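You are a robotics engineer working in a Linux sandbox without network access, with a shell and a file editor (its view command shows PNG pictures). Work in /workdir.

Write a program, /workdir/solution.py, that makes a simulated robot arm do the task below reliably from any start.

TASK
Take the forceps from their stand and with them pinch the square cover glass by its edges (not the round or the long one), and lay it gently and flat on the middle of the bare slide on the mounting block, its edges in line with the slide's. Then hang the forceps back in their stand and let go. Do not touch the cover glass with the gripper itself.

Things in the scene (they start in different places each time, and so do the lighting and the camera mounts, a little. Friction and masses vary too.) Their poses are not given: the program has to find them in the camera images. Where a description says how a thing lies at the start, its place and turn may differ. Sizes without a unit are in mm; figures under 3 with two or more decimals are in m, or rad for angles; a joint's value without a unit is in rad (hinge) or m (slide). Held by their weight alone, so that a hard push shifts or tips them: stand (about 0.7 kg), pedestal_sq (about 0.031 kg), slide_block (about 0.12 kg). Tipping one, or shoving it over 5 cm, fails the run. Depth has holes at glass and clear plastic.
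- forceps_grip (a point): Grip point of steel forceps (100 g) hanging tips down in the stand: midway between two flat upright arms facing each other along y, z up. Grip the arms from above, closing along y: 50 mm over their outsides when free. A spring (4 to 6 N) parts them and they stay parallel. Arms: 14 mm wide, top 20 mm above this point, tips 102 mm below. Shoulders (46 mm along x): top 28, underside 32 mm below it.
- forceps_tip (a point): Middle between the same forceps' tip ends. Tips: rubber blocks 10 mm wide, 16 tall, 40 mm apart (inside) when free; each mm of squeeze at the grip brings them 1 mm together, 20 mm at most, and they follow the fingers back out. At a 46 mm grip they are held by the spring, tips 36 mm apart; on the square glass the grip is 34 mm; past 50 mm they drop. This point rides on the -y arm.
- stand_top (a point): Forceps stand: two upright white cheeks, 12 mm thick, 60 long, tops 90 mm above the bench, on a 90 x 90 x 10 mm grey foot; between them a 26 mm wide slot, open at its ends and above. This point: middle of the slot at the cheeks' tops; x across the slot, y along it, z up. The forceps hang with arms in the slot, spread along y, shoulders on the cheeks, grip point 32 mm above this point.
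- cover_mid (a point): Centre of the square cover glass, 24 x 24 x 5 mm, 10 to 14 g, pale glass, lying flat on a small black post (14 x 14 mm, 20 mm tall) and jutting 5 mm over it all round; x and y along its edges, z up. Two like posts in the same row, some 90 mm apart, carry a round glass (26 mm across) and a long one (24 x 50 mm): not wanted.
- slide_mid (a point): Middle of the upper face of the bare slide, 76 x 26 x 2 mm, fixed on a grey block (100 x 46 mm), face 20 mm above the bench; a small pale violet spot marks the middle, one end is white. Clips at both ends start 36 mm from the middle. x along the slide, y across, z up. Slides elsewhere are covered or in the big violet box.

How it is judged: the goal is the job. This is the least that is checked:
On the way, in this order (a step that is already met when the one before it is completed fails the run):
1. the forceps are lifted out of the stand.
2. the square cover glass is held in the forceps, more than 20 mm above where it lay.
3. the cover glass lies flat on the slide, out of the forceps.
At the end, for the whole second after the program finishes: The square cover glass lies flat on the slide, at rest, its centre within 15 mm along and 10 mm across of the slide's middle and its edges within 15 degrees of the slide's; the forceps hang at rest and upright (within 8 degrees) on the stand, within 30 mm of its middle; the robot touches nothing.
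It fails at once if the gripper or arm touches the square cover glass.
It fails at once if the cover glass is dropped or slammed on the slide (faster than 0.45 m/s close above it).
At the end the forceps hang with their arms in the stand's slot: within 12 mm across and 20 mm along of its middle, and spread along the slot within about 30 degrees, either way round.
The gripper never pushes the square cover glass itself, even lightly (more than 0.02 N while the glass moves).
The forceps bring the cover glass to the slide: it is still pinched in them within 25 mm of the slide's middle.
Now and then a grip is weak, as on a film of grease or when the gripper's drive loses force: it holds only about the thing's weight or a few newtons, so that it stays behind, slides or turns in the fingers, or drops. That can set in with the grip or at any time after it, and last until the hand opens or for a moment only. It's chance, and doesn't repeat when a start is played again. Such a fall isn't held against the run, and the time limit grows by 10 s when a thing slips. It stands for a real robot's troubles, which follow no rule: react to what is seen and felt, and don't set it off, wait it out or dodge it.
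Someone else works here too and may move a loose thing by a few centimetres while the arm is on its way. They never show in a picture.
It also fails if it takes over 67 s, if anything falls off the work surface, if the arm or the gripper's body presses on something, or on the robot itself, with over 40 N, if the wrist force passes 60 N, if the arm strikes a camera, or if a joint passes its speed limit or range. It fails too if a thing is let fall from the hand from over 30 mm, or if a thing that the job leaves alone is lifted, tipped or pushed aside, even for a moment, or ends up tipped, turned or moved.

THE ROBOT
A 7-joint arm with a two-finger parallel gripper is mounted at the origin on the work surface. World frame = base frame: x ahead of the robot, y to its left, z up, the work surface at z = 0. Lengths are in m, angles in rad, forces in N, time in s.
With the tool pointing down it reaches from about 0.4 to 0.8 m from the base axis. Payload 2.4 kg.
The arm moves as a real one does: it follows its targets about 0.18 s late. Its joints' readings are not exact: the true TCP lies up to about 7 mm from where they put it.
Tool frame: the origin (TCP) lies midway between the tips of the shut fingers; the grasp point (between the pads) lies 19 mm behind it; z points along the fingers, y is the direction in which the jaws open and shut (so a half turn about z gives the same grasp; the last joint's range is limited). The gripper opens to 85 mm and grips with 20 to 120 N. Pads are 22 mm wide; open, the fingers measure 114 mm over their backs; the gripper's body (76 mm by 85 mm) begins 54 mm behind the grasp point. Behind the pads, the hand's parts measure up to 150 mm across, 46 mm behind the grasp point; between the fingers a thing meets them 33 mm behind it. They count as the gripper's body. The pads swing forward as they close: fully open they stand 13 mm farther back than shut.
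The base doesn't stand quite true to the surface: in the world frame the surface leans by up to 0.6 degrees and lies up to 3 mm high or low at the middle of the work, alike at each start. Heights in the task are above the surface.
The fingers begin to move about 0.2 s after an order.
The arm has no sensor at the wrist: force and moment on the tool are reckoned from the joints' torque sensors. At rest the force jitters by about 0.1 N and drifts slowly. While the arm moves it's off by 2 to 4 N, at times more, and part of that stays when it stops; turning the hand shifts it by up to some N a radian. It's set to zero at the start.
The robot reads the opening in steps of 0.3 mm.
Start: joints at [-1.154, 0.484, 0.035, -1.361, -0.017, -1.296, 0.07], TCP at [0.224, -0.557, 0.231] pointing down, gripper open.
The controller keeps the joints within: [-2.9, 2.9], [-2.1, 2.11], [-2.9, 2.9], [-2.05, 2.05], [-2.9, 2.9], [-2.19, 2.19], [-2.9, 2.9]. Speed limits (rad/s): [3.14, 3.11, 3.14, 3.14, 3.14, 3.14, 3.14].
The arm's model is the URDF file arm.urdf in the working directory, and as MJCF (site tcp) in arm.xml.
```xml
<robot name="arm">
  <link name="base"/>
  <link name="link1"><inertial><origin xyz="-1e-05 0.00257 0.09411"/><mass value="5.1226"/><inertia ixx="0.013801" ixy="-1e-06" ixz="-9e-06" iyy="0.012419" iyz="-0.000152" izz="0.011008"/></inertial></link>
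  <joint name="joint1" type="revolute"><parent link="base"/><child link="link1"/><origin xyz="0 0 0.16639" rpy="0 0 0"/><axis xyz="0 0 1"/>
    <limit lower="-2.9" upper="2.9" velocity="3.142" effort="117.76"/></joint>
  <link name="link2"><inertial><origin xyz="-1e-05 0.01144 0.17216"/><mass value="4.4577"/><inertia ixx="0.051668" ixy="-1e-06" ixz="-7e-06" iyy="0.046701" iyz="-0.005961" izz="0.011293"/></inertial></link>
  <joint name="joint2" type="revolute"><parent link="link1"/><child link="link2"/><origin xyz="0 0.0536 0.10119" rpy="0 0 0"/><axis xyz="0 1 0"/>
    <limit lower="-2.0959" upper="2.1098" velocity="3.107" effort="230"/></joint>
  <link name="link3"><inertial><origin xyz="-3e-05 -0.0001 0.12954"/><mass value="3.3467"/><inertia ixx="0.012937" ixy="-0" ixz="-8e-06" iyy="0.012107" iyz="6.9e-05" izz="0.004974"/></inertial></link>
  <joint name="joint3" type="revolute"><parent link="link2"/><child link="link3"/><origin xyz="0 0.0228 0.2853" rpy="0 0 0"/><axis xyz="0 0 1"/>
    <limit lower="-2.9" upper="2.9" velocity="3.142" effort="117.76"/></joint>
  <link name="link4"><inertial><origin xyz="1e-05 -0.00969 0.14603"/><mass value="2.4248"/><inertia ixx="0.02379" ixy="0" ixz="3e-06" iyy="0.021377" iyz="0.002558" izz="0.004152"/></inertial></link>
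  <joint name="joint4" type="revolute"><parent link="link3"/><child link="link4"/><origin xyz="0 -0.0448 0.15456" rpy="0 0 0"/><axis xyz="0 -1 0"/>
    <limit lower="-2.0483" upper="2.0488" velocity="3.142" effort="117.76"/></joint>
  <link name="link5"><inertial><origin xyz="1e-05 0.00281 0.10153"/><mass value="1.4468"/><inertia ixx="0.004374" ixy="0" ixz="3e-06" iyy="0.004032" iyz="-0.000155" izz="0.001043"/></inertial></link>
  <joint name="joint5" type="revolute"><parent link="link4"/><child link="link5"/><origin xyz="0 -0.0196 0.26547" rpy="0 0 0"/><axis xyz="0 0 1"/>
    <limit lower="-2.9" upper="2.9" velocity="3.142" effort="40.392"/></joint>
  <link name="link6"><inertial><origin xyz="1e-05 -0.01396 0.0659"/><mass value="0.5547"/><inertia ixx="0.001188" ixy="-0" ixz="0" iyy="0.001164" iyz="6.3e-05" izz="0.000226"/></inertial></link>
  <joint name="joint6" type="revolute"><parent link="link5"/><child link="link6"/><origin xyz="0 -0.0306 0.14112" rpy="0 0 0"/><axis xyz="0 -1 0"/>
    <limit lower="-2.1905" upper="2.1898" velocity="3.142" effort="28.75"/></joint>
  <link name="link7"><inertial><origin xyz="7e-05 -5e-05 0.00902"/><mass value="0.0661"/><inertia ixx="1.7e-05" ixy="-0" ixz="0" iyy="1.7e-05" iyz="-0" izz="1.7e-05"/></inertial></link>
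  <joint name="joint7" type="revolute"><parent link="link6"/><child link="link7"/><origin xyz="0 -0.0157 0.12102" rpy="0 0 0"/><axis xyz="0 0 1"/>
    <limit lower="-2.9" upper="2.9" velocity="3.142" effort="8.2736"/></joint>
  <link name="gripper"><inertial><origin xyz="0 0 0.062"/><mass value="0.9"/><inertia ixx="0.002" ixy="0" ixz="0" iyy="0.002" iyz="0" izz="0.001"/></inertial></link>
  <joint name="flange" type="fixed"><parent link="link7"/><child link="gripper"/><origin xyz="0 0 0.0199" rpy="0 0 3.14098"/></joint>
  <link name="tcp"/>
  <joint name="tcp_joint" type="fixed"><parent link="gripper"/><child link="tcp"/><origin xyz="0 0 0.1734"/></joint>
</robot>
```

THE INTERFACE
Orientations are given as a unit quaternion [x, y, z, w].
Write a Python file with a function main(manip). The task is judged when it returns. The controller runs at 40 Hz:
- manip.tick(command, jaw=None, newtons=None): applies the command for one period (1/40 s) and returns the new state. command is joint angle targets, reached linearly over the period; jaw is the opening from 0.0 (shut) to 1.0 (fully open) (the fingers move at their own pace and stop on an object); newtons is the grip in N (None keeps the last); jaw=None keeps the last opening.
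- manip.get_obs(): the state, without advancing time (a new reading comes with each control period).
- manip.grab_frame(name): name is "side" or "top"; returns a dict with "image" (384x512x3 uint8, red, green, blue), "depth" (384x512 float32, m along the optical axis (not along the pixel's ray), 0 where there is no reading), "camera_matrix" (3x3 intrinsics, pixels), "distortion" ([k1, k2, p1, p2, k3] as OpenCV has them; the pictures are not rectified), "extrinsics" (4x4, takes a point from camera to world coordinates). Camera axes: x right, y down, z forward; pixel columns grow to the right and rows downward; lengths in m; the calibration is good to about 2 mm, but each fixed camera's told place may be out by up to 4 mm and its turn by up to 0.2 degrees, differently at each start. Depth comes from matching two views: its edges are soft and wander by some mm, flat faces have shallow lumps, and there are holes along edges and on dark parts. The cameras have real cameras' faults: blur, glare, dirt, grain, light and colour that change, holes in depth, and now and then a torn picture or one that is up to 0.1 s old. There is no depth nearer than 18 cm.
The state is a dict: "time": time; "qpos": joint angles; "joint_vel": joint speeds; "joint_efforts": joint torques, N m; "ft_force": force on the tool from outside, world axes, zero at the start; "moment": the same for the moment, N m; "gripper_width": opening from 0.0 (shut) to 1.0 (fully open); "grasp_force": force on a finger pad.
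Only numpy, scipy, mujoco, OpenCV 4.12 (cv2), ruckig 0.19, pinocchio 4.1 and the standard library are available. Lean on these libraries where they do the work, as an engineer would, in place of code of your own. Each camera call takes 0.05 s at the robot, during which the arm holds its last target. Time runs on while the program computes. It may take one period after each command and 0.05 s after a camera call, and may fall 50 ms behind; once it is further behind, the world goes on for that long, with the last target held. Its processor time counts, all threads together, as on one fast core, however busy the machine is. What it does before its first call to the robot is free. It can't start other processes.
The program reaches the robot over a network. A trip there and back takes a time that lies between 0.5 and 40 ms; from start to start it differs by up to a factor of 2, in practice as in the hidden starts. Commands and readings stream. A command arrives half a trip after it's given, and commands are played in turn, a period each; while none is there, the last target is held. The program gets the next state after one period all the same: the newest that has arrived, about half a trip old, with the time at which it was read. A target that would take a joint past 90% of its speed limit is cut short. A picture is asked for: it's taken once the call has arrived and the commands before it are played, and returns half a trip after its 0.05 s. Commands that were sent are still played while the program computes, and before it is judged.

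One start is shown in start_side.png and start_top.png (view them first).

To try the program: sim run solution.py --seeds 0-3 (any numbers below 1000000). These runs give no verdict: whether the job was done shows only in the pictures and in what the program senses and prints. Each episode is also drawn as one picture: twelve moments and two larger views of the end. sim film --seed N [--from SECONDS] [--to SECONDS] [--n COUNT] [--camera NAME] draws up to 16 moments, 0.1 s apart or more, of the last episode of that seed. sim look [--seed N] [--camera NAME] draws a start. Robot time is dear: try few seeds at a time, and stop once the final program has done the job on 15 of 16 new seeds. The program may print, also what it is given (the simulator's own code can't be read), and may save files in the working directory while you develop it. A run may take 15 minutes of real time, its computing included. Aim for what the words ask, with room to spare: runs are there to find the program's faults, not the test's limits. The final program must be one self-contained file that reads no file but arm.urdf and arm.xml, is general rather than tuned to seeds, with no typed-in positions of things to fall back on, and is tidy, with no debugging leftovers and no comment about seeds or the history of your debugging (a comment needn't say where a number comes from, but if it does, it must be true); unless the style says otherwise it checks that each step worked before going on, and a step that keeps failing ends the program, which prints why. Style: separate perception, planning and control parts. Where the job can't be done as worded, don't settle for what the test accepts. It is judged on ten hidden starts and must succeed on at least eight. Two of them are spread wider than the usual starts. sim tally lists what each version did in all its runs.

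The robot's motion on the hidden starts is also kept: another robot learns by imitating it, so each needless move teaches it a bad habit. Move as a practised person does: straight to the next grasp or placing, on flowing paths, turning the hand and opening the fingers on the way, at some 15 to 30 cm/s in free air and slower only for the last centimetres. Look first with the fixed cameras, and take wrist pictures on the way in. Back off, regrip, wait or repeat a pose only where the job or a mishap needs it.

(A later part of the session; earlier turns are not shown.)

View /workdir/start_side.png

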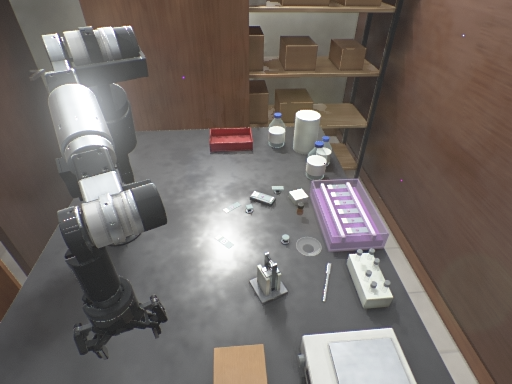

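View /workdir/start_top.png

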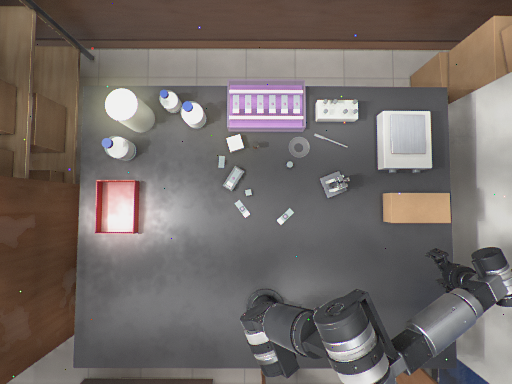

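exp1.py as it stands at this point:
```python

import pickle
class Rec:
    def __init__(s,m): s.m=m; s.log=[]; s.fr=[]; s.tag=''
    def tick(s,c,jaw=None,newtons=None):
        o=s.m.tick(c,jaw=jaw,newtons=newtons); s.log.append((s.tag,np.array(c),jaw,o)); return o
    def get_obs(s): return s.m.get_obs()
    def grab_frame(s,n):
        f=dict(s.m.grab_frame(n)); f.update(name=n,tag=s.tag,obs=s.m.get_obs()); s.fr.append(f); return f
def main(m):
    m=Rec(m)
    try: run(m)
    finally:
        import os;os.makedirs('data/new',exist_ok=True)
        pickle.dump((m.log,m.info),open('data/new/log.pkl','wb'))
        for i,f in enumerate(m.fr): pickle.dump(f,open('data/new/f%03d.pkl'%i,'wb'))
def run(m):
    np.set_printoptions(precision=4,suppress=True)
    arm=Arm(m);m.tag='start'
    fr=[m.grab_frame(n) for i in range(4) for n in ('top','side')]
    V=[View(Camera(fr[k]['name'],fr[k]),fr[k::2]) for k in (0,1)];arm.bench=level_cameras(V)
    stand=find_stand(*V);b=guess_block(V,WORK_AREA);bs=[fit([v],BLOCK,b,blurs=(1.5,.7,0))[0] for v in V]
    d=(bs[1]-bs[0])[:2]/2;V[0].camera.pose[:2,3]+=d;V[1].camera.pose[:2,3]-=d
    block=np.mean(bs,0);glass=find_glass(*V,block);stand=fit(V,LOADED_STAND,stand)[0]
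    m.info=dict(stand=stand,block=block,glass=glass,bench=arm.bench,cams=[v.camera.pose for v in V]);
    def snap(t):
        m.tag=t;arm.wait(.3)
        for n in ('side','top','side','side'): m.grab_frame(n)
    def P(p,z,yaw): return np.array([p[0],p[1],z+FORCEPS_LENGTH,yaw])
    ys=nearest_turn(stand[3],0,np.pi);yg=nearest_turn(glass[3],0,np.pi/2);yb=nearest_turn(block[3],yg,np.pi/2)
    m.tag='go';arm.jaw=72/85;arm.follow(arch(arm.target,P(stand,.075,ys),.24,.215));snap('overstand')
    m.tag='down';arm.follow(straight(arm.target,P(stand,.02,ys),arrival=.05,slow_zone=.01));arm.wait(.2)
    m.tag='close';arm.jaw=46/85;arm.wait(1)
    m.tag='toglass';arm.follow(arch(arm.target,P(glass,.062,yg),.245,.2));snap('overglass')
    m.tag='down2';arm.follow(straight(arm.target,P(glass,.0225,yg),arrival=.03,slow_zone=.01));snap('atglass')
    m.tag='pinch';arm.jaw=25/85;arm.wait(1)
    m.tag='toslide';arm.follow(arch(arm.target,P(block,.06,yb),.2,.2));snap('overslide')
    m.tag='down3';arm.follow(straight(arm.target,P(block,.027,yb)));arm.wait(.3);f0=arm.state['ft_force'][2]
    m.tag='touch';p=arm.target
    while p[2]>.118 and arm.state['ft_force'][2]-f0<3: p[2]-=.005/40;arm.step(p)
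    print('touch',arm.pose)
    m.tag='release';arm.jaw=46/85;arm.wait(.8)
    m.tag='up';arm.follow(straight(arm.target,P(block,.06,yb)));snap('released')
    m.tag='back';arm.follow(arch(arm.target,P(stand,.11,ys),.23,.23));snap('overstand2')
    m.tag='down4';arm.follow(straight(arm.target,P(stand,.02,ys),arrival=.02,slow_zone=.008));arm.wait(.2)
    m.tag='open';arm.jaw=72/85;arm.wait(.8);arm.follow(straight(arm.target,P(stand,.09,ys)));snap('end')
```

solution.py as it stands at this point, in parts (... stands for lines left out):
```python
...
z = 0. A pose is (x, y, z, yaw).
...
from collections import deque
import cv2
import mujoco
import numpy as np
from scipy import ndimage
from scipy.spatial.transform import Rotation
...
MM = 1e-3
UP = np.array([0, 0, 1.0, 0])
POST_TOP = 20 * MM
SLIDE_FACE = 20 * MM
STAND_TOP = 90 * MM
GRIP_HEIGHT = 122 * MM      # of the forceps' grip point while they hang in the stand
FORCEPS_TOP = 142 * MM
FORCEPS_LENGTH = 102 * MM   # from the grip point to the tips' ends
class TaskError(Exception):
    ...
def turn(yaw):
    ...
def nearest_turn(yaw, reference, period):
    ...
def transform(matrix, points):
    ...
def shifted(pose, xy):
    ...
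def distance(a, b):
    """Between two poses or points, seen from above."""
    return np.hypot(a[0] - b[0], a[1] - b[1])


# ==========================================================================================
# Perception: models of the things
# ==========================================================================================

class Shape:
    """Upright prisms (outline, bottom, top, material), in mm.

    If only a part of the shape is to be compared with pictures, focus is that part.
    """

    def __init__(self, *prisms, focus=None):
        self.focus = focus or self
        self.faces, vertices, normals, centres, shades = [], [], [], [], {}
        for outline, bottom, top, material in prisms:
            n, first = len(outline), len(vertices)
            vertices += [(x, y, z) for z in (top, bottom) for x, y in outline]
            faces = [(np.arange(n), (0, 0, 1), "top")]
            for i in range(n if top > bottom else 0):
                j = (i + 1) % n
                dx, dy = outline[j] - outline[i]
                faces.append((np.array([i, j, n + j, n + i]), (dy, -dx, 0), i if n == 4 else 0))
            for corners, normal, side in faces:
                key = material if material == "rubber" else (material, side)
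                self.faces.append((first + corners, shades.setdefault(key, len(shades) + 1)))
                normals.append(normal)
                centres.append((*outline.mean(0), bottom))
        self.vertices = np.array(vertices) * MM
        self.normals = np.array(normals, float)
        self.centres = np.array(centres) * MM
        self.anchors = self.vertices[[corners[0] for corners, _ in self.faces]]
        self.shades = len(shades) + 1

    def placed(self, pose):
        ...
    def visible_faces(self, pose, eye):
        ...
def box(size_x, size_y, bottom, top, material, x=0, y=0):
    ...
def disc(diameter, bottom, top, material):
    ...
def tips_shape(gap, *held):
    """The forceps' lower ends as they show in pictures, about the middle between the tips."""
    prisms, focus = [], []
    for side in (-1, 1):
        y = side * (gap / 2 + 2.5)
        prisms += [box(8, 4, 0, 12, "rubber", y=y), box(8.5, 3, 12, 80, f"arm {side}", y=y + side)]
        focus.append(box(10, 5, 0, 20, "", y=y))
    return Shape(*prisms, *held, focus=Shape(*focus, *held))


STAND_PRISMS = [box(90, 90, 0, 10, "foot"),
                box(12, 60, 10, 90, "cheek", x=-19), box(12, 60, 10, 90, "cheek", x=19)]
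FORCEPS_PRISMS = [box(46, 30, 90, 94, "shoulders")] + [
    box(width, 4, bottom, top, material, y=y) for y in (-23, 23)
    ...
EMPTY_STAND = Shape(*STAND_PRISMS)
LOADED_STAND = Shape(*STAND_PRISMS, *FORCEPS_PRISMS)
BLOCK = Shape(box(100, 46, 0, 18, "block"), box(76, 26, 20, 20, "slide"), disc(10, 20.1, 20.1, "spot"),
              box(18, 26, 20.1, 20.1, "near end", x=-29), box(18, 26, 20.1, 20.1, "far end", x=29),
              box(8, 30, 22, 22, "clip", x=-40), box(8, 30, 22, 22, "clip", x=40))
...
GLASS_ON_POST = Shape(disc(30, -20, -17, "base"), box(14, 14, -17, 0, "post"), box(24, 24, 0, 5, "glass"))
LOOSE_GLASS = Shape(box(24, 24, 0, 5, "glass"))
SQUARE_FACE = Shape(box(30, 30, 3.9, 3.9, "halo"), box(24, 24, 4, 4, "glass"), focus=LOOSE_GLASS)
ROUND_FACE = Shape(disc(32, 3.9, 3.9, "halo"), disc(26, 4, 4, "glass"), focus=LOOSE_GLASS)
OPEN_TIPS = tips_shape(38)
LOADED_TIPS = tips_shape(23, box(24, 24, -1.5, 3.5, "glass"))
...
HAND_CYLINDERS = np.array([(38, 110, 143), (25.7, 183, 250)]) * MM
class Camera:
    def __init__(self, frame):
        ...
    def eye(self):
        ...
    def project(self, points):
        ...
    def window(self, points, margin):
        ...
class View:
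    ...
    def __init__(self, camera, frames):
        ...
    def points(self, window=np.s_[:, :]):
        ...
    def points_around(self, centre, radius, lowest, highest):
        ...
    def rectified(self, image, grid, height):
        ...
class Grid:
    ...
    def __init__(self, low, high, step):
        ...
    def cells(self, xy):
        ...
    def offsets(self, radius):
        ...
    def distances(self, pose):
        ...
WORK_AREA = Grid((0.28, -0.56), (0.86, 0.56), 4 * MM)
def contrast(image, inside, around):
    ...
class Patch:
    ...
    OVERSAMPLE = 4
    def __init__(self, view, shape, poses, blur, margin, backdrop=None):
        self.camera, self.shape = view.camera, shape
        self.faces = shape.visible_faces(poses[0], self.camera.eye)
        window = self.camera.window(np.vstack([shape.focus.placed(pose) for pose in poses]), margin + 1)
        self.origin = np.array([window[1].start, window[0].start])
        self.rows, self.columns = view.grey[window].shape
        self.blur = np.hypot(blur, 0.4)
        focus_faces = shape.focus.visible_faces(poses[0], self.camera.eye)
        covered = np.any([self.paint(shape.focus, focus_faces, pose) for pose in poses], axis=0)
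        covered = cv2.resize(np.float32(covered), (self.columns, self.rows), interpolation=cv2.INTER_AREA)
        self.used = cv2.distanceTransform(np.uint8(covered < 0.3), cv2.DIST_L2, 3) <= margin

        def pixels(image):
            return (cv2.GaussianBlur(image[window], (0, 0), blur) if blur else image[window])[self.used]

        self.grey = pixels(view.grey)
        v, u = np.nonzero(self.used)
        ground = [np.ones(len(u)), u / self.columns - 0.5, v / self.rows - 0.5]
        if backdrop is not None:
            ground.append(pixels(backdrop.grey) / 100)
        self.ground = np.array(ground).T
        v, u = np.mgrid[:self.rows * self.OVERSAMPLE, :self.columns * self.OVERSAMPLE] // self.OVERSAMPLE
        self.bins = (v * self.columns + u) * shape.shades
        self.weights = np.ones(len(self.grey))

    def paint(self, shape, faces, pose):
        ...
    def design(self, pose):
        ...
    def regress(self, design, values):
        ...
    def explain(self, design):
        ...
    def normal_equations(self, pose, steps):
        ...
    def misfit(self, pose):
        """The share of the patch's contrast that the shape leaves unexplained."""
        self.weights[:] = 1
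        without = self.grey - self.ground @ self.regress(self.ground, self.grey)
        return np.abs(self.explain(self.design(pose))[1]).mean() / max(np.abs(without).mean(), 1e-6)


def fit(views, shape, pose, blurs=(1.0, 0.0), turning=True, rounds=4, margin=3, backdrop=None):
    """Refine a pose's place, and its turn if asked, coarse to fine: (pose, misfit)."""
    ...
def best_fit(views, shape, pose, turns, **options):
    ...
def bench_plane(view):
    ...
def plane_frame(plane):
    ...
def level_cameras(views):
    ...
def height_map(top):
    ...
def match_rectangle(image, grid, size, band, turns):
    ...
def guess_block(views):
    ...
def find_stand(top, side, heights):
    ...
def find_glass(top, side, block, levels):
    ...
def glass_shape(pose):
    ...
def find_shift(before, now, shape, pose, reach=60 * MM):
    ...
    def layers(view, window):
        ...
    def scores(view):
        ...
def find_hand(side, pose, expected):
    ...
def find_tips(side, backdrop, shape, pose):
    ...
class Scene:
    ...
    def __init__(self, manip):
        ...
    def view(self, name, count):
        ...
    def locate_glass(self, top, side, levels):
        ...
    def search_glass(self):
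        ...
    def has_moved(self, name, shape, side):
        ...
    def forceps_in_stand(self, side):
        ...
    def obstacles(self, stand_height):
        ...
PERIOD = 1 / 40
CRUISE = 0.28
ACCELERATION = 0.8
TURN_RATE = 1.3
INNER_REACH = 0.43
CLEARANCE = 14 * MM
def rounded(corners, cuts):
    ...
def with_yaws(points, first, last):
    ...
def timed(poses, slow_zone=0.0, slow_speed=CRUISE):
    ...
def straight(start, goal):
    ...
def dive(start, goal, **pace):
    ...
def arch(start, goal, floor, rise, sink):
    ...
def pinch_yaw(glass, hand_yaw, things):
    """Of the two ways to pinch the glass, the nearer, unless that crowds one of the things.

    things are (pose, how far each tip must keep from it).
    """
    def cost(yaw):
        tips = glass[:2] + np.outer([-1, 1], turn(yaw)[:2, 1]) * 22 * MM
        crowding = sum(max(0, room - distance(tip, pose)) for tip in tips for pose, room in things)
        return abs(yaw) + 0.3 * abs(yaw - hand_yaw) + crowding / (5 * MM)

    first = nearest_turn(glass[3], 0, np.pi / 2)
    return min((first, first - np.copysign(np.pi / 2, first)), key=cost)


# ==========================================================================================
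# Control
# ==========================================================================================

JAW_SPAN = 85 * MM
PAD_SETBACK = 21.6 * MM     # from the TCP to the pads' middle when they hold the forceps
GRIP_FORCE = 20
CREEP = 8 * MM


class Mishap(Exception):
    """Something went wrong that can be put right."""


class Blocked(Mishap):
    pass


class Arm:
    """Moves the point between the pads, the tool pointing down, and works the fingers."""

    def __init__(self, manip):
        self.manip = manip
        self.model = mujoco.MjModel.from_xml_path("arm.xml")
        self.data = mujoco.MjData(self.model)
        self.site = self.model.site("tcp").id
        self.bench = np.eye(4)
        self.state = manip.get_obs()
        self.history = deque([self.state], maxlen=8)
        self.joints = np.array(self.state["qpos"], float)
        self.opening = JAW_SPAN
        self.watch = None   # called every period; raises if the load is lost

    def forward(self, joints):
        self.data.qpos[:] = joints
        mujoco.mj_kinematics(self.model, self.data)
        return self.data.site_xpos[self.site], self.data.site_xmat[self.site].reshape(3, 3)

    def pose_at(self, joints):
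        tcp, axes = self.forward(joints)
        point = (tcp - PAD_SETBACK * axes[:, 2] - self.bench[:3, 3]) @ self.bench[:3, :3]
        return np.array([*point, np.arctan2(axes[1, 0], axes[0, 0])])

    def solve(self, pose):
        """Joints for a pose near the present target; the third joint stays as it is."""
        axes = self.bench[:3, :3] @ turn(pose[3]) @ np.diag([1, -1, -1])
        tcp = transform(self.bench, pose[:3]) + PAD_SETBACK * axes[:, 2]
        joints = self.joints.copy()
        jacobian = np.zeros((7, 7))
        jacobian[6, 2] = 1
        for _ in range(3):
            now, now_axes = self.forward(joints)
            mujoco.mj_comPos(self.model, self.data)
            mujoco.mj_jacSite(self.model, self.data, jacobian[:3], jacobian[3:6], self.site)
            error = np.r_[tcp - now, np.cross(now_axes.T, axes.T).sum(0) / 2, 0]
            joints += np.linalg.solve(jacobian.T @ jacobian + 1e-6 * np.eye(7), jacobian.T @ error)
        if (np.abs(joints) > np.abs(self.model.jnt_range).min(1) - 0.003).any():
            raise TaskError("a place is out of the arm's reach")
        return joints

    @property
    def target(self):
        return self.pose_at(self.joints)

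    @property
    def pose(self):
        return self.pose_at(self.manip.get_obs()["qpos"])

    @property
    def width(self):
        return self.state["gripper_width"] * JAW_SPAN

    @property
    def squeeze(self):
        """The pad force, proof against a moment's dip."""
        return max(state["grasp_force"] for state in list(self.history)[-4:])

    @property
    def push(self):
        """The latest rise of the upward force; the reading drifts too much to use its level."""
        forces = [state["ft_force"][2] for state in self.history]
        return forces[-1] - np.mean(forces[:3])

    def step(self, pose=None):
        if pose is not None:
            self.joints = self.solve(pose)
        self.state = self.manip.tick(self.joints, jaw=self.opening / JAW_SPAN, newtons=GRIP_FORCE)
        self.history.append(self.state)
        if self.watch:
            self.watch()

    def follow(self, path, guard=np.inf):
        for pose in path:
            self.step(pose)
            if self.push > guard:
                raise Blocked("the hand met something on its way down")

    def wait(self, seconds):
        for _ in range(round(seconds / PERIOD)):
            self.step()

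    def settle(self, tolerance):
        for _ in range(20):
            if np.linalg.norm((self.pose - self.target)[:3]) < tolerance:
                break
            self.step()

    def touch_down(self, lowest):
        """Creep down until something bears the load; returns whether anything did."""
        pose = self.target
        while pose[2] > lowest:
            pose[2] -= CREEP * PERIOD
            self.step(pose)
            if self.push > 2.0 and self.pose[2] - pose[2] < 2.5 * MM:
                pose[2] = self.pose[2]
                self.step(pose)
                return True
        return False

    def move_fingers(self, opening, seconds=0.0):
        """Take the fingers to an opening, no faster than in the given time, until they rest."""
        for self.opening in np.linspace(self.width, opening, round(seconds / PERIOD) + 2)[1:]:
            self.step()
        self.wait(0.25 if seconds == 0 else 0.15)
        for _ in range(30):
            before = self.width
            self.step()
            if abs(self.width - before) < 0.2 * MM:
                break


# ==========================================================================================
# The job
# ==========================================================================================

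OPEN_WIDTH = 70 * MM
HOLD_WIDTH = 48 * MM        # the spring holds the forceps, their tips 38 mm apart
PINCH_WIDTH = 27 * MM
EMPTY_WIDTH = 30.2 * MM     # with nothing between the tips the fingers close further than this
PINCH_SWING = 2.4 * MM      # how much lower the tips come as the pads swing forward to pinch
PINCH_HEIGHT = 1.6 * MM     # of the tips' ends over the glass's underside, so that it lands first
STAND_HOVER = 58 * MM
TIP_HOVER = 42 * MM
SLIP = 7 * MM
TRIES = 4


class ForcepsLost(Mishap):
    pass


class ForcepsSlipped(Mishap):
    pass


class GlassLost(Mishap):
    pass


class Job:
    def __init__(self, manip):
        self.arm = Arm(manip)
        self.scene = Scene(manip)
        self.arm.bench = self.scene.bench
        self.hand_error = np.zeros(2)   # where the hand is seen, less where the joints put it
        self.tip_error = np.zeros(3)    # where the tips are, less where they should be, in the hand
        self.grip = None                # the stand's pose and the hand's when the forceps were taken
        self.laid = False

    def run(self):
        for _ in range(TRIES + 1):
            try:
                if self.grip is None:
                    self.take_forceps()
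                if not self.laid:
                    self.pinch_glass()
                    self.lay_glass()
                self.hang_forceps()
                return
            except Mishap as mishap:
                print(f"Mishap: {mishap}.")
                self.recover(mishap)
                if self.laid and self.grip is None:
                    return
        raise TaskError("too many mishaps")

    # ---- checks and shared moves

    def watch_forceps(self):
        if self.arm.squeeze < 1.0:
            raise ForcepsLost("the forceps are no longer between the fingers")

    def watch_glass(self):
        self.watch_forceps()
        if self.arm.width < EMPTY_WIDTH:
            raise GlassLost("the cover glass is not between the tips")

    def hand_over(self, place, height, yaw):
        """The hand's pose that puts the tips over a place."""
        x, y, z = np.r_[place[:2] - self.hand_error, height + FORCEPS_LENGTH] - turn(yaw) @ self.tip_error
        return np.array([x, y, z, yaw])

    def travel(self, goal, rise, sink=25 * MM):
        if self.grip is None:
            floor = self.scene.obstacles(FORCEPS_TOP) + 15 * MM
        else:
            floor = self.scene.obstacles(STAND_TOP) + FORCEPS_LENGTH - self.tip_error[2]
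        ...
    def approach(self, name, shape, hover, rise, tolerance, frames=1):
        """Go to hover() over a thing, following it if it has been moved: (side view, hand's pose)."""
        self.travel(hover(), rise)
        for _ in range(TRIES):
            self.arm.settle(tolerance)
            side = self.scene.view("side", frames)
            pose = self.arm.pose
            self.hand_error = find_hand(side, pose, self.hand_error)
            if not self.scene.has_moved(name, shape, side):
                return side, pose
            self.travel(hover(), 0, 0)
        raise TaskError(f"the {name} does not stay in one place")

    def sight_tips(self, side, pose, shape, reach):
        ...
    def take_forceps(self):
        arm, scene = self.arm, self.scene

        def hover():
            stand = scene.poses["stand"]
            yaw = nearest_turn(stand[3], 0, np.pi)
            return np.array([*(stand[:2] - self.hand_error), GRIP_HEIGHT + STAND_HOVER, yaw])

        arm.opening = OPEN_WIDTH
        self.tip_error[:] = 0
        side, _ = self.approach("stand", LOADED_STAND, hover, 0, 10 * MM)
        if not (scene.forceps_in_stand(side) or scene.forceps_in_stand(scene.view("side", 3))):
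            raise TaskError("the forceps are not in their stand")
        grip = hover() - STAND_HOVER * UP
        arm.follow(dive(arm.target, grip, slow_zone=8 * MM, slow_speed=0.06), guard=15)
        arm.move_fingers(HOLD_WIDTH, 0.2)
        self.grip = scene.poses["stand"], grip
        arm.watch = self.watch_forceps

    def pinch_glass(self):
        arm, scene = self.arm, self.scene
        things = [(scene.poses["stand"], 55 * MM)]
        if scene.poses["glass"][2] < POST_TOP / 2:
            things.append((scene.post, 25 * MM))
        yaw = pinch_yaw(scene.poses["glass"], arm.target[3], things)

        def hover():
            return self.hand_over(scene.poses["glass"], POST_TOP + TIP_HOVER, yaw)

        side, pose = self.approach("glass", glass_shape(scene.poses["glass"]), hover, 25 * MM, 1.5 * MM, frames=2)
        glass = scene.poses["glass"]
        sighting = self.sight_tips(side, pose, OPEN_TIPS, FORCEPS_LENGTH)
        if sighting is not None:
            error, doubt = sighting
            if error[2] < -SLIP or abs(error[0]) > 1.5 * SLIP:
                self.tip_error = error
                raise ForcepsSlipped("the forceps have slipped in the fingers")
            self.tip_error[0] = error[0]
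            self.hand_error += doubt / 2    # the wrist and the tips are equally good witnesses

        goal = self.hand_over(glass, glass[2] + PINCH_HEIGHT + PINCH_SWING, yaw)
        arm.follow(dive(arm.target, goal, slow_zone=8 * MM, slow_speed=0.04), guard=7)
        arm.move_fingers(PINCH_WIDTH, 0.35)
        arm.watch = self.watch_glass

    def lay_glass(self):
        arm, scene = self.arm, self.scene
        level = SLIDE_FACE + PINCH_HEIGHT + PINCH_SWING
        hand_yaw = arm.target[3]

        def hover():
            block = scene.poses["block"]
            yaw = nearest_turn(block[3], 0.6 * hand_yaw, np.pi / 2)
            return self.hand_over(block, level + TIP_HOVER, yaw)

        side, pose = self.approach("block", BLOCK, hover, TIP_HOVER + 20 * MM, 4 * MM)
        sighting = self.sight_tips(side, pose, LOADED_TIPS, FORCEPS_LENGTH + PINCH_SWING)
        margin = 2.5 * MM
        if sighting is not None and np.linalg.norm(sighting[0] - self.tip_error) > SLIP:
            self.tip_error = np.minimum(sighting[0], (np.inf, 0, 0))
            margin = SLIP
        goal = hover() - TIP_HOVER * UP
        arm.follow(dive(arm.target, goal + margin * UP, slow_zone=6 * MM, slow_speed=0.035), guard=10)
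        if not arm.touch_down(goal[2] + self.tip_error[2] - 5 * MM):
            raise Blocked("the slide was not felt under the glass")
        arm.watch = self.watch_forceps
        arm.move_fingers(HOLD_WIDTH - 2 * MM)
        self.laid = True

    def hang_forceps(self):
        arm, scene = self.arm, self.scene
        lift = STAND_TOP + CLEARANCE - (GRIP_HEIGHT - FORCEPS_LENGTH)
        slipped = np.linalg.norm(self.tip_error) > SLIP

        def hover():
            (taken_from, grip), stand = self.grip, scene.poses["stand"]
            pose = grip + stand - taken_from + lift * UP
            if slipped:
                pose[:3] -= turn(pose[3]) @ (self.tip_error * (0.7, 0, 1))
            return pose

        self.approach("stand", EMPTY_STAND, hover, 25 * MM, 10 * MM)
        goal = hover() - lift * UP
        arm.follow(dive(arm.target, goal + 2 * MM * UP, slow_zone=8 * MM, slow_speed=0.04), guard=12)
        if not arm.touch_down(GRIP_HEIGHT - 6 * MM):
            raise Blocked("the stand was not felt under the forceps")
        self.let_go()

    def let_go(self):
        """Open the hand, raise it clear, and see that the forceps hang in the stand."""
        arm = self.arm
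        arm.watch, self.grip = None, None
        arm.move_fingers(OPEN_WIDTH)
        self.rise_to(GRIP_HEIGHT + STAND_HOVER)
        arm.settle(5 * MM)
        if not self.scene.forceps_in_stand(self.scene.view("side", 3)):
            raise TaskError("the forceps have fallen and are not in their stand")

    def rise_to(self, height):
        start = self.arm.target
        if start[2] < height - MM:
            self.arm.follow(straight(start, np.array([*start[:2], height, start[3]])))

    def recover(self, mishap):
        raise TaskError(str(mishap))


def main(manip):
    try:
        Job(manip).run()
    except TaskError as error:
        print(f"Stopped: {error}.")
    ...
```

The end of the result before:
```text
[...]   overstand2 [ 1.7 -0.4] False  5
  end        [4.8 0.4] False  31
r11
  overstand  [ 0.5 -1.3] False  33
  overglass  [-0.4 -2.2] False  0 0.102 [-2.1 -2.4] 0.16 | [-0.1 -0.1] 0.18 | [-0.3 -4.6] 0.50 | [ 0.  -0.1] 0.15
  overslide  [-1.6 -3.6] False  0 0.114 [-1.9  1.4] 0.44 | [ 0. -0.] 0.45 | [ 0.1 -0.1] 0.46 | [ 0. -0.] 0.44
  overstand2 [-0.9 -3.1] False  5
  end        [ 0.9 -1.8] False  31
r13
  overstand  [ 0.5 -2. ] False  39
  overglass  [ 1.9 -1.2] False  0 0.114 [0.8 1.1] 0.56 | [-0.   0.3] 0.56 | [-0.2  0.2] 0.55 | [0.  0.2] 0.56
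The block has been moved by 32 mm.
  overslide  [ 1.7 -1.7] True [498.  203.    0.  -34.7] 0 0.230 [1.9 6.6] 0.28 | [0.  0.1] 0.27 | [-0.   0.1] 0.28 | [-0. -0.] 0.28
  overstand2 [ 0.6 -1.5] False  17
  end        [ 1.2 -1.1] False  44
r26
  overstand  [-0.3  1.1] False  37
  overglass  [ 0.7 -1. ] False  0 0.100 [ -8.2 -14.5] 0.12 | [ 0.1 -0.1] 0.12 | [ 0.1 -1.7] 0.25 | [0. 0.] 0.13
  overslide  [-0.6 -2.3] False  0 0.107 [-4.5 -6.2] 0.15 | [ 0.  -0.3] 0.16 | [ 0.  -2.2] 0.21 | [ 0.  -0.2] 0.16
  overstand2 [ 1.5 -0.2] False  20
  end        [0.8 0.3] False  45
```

```bash
cd /workdir; python3 - <<'E'
s=open('solution.py').read()
def rep(a,b):
    global s
    assert s.count(a)==1,a
    s=s.replace(a,b)
rep('''        without = self.grey - self.ground @ self.regress(self.ground, self.grey)
        return np.abs(self.explain(self.design(pose))[1]).mean() / max(np.abs(without).mean(), 1e-6)
''','''        without = self.grey - self.ground @ self.regress(self.ground, self.grey)
        shades, residuals, _ = self.explain(self.design(pose))
        if self.shape.black and shades[self.ground.shape[1] + self.shape.black - 1] > self.dark:
            return 1.0
        return np.abs(residuals).mean() / max(np.abs(without).mean(), 1e-6)
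''')
rep('''        self.grey = pixels(view.grey)
''','''        self.grey = pixels(view.grey)
        self.dark = 0.7 * np.percentile(self.grey, 60)
''')
rep('''    If only a part of the shape is to be compared with pictures, focus is that part.
    """

    def __init__(self, *prisms, focus=None):''','''    If only a part of the shape is to be compared with pictures, focus is that part. The
    material "black" has to look dark.
    """

    def __init__(self, *prisms, focus=None):''')
rep('key = material if material == "rubber" else','key = material if material == "black" else')
rep('''        self.shades = len(shades) + 1
''','''        self.shades, self.black = len(shades) + 1, shades.get("black")
''')
rep('box(8, 4, 0, 12, "rubber", y=y)','box(8, 4, 0, 12, "black", y=y)')
a=s.index("    def run(self):");b=s.index("    # ---- checks and shared")
s=s[:a]+'''    def run(self):
        mishaps = 0
        while self.grip is not None or not self.laid:
            try:
                self.next_step()()
            except Mishap as mishap:
                print(f"Mishap: {mishap}.")
                mishaps += 1
                if mishaps > TRIES:
                    raise TaskError(f"too many mishaps; at the last, {mishap}") from None
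                self.recover(mishap)

    def next_step(self):
        if self.grip is None:
            return self.take_forceps
        if self.pinching:
            return self.lay_glass
        if self.laid or self.slipped:
            return self.hang_forceps
        return self.pinch_glass if self.glass_known else self.search_glass

    def recover(self, mishap):
        """Get into a state from which the next step can start."""
        arm = self.arm
        if isinstance(mishap, ForcepsLost):
            self.let_go()
        elif isinstance(mishap, GlassLost):
            self.pinching = self.glass_known = False
            arm.move_fingers(HOLD_WIDTH)
        else:
            self.rise_to(self.hover_height)

'''+s[b:]
rep('''        self.laid = False

''','''        self.hover_height = 0.0         # where the last descent began
        self.glass_known, self.pinching, self.laid = True, False, False

    @property
    def slipped(self):
        return abs(self.tip_error[0]) > 1.5 * SLIP or abs(self.tip_error[2]) > SLIP

''')
rep('''        self.arm.bench = self.scene.bench
''','''        self.arm.bench = self.scene.bench
        self.arm.watch = self.watch_load
''')
a=s.index("    def watch_forceps");b=s.index("    def hand_over")
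s=s[:a]+'''    def watch_load(self):
        if self.grip is not None and self.arm.squeeze < 1.0:
            raise ForcepsLost("the forceps are no longer between the fingers")
        if self.pinching and self.arm.width < EMPTY_WIDTH:
            raise GlassLost("the cover glass is not between the tips")

'''+s[b:]
rep('''        arm.watch = self.watch_forceps

    def pinch''','''
    def pinch''')
rep("        arm.watch = self.watch_glass\n","        self.pinching = True\n")
rep('''                return side, pose
''','''                self.hover_height = self.arm.target[2]
                return side, pose
''')
rep('''            error, doubt = sighting
            if error[2] < -SLIP or abs(error[0]) > 1.5 * SLIP:
                self.tip_error = error
                raise ForcepsSlipped("the forceps have slipped in the fingers")
            self.tip_error[0] = error[0]
''','''            error, doubt = sighting
            self.tip_error[0] = error[0]
            if self.slipped or abs(error[2]) > SLIP:
                self.tip_error[2] = min(error[2], 0) if abs(error[2]) < SLIP else error[2]
                raise Mishap("the forceps have slipped in the fingers")
''')
rep('''class ForcepsSlipped(Mishap):
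    pass


''','')
rep('''        if not arm.touch_down(goal[2] + self.tip_error[2] - 5 * MM):
            raise Blocked("the slide was not felt under the glass")
        arm.watch = self.watch_forceps
        arm.move_fingers(HOLD_WIDTH - 2 * MM)
        self.laid = True
''','''        if not arm.touch_down(goal[2] - margin - 2 * MM):
            # Either the block has gone, or the grip is so weak that the forceps gave way.
            if scene.has_moved("block", BLOCK, scene.view("side", 2)):
                raise Mishap("the slide was not under the glass")
        self.pinching, self.laid = False, True
        arm.move_fingers(RELEASE_WIDTH)

    def search_glass(self):
        """Take the arm out of the top camera's way and look for the glass."""
        scene, y = self.scene, self.arm.target[1]
        aside = max(y + 0.22, 0.2) if y < 0.15 else min(y - 0.3, -0.2)
        self.travel(np.array([INNER_REACH, aside, FORCEPS_TOP + FORCEPS_LENGTH, 0]), TIP_HOVER, 0)
        self.arm.settle(10 * MM)
        before = scene.poses["glass"]
        scene.search_glass()
        if np.linalg.norm((scene.poses["glass"] - before)[:3]) < 3 * MM:
            self.tip_error[2] += 2 * MM     # it lies untouched, so the tips closed over it
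        self.glass_known = True
''')
rep("        slipped = np.linalg.norm(self.tip_error) > SLIP\n","")
rep("            if slipped:\n","            if self.slipped:\n")
rep('''        if not arm.touch_down(GRIP_HEIGHT - 6 * MM):
            raise Blocked("the stand was not felt under the forceps")
''','''        arm.touch_down(min(goal[2], GRIP_HEIGHT) - 6 * MM)
''')
rep("        arm.watch, self.grip = None, None\n","        self.grip, self.pinching = None, False\n")
rep('''
    def recover(self, mishap):
        raise TaskError(str(mishap))
''','')
rep('''class Blocked(Mishap):
    pass


''','')
rep('raise Blocked(','raise Mishap(')
rep("PINCH_WIDTH = 27","RELEASE_WIDTH = 46 * MM\nPINCH_WIDTH = 27")
open('solution.py','w').write(s)
E
cat > dev.py <<'E'
import sys,os,pickle,numpy as np
sys.path.insert(0,'/workdir')
import solution as S
np.set_printoptions(precision=1,suppress=True,linewidth=200)
class Rec:
    def __init__(s,m): s.m=m; s.log=[]; s.fr=[]; s.tag='start'
    def tick(s,c,jaw=None,newtons=None):
        o=s.m.tick(c,jaw=jaw,newtons=newtons); s.log.append((s.tag,np.array(c),jaw,o)); return o
    def get_obs(s): return s.m.get_obs()
    def grab_frame(s,n):
        f=dict(s.m.grab_frame(n)); f.update(name=n,tag=s.tag,obs=s.m.get_obs()); s.fr.append(f); return f
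def main(m):
    m=Rec(m);J=[];notes=[]
    def wrap(n):
        f=getattr(S.Job,n)
        def g(self,*a):
            m.tag=n;J[:]=[self];return f(self,*a)
        setattr(S.Job,n,g)
    for n in 'take_forceps pinch_glass lay_glass hang_forceps let_go search_glass'.split(): wrap(n)
    def spy(o,n,show):
        f=getattr(o,n)
        def g(*a,**k):
            r=f(*a,**k);notes.append('%.1f %s'%(m.get_obs()['time'],show(r,*a)));return r
        setattr(o,n,g)
    spy(S,'find_hand',lambda r,*a:'hand%s'%(r*1e3))
    spy(S,'find_tips',lambda r,*a:'tips%s %.2f'%((r[0]-a[3])[:2]*1e3,r[1]))
    spy(S.Arm,'touch_down',lambda r,a,*b:'touch %s %.1f w%.1f'%(r,a.pose[2]*1e3,a.width*1e3))
    try:
        S.main(m)
        print(' | '.join(notes));m.tag='end'
        for n in ('top','side')*3: m.grab_frame(n)
    finally:
        d='data/d%03d'%len([x for x in os.listdir('data') if x[0]=='d']);os.makedirs(d);print(d)
        sc=J[0].scene if J else None
        info=dict(sc.poses,bench=sc.bench,cams=[sc.cameras[n].pose for n in ('top','side')]) if sc else {}
        pickle.dump((m.log,info),open(d+'/log.pkl','wb'))
        for i,f in enumerate(m.fr): pickle.dump(f,open(d+'/f%03d.pkl'%i,'wb'))
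E
OPENBLAS_NUM_THREADS=1 python3 t8.py | grep -E "overglass|overslide|^r"; for s in 11 13; do sim run dev.py --seeds $s; done
```

```text
r0
  overglass  [ 1.7 -4.3] False  0 0.120 [-3.8 -0.3] 0.19 | [ 0.1 -0.1] 0.18 | [ 0.  -0.1] 0.20 | [ 0. -0.] 0.18
  overslide  [ 2.6 -3. ] False  0 0.139 [-4.1 -1.2] 0.23 | [ 0.  -0.1] 0.23 | [-0.  -0.1] 0.23 | [-0.  -0.1] 0.23
r1
  overglass  [ 1.5 -1.3] False  0 0.107 [-0.5  3. ] 0.25 | [-0.  0.] 0.25 | [0.  0.1] 0.25 | [-0.  0.] 0.26
  overslide  [ 2.  -0.1] False  0 0.125 [0.3 4.6] 0.19 | [-0.  0.] 0.20 | [0. 0.] 0.21 | [-0. -0.] 0.20
r6
  overglass  [1.6 1. ] False  0 0.093 [-3.3  1.5] 0.21 | [-0. -0.] 0.23 | [-0. -0.] 0.22 | [ 0. -0.] 0.21
  overslide  [-0.2 -2. ] False  0 0.132 [-4.8  0.5] 0.35 | [ 0. -0.] 0.35 | [0. 0.] 0.35 | [-0. -0.] 0.35
r11
  overglass  [-0.4 -2.2] False  0 0.123 [-2.1 -2.4] 0.16 | [-0.1 -0.1] 0.18 | [-0.3 -4.6] 0.50 | [ 0.  -0.1] 0.15
  overslide  [-1.6 -3.6] False  0 0.129 [-1.9  1.4] 0.44 | [ 0. -0.] 0.45 | [ 0.1 -0.1] 0.46 | [ 0. -0.] 0.44
r13
  overglass  [ 1.9 -1.2] False  0 0.119 [0.8 1.1] 0.56 | [-0.   0.3] 0.56 | [-0.2  0.2] 0.55 | [0.  0.2] 0.56
  overslide  [ 1.7 -1.7] True [498.  203.    0.  -34.7] 0 0.204 [1.9 6.6] 0.28 | [0.  0.1] 0.27 | [-0.   0.1] 0.28 | [-0. -0.] 0.28
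r26
  overglass  [ 0.7 -1. ] False  0 0.109 [-5.9 -4.1] 0.27 | [ 0.  -0.7] 0.22 | [ 0. -0.] 0.25 | [ 0.1 -0.7] 0.23
  overslide  [-0.6 -2.3] False  0 0.097 [-3.2  0.9] 0.21 | [-0.  -0.6] 0.21 | [ 0.1 -0.6] 0.21 | [-0.1 -0.4] 0.19
seed 11: ran (19.71 s, 0.42 s of it while the program computed)
  peaks (forces smoothed over 0.04 s; joint_speed as a share of its limit): {'wrist_N': 8.57, 'joint_speed': 0.4}
  printed:
    Done: the cover glass was set down on the slide and the forceps hang in their stand.
    4.6 hand[-1.  -1.4] | 8.3 hand[-0.6 -1.7] | 8.3 tips[-1.4 -2.7] 0.22 | 11.3 hand[-1.8 -3.1] | 11.3 tips[-2.1  2. ] 0.29 | 12.4 touch True 126.5 w31.3 | 15.5 hand[-0.3 -2.6] | 16.8 touch True 123.0 w46.1
    data/d000
seed 11 drawn, picture: /workdir/pics/film_22_11.png
1 run
seed 13: ran (17.96 s, 0.47 s of it while the program computed)
  peaks (forces smoothed over 0.04 s; joint_speed as a share of its limit): {'wrist_N': 10.65, 'joint_speed': 0.45}; upsets: ['slide_block was moved 32 mm at 6.1 s']
  printed:
    The block has been moved by 32 mm.
    Done: the cover glass was set down on the slide and the forceps hang in their stand.
    3.5 hand[-1.  -3.4] | 6.8 hand[ 1.1 -1.5] | 6.8 tips[0.6 2.9] 0.51 | 9.5 hand[ 0.7 -0.9] | 10.3 hand[ 1.2 -0.2] | 10.3 tips[1.6 3. ] 0.20 | 11.5 touch True 126.4 w31.0 | 13.6 hand[0.5 1.2] | 14.9 touch True 123.1 w46.1
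    data/d001
seed 13 drawn, picture: /workdir/pics/film_23_13.png
1 run
```

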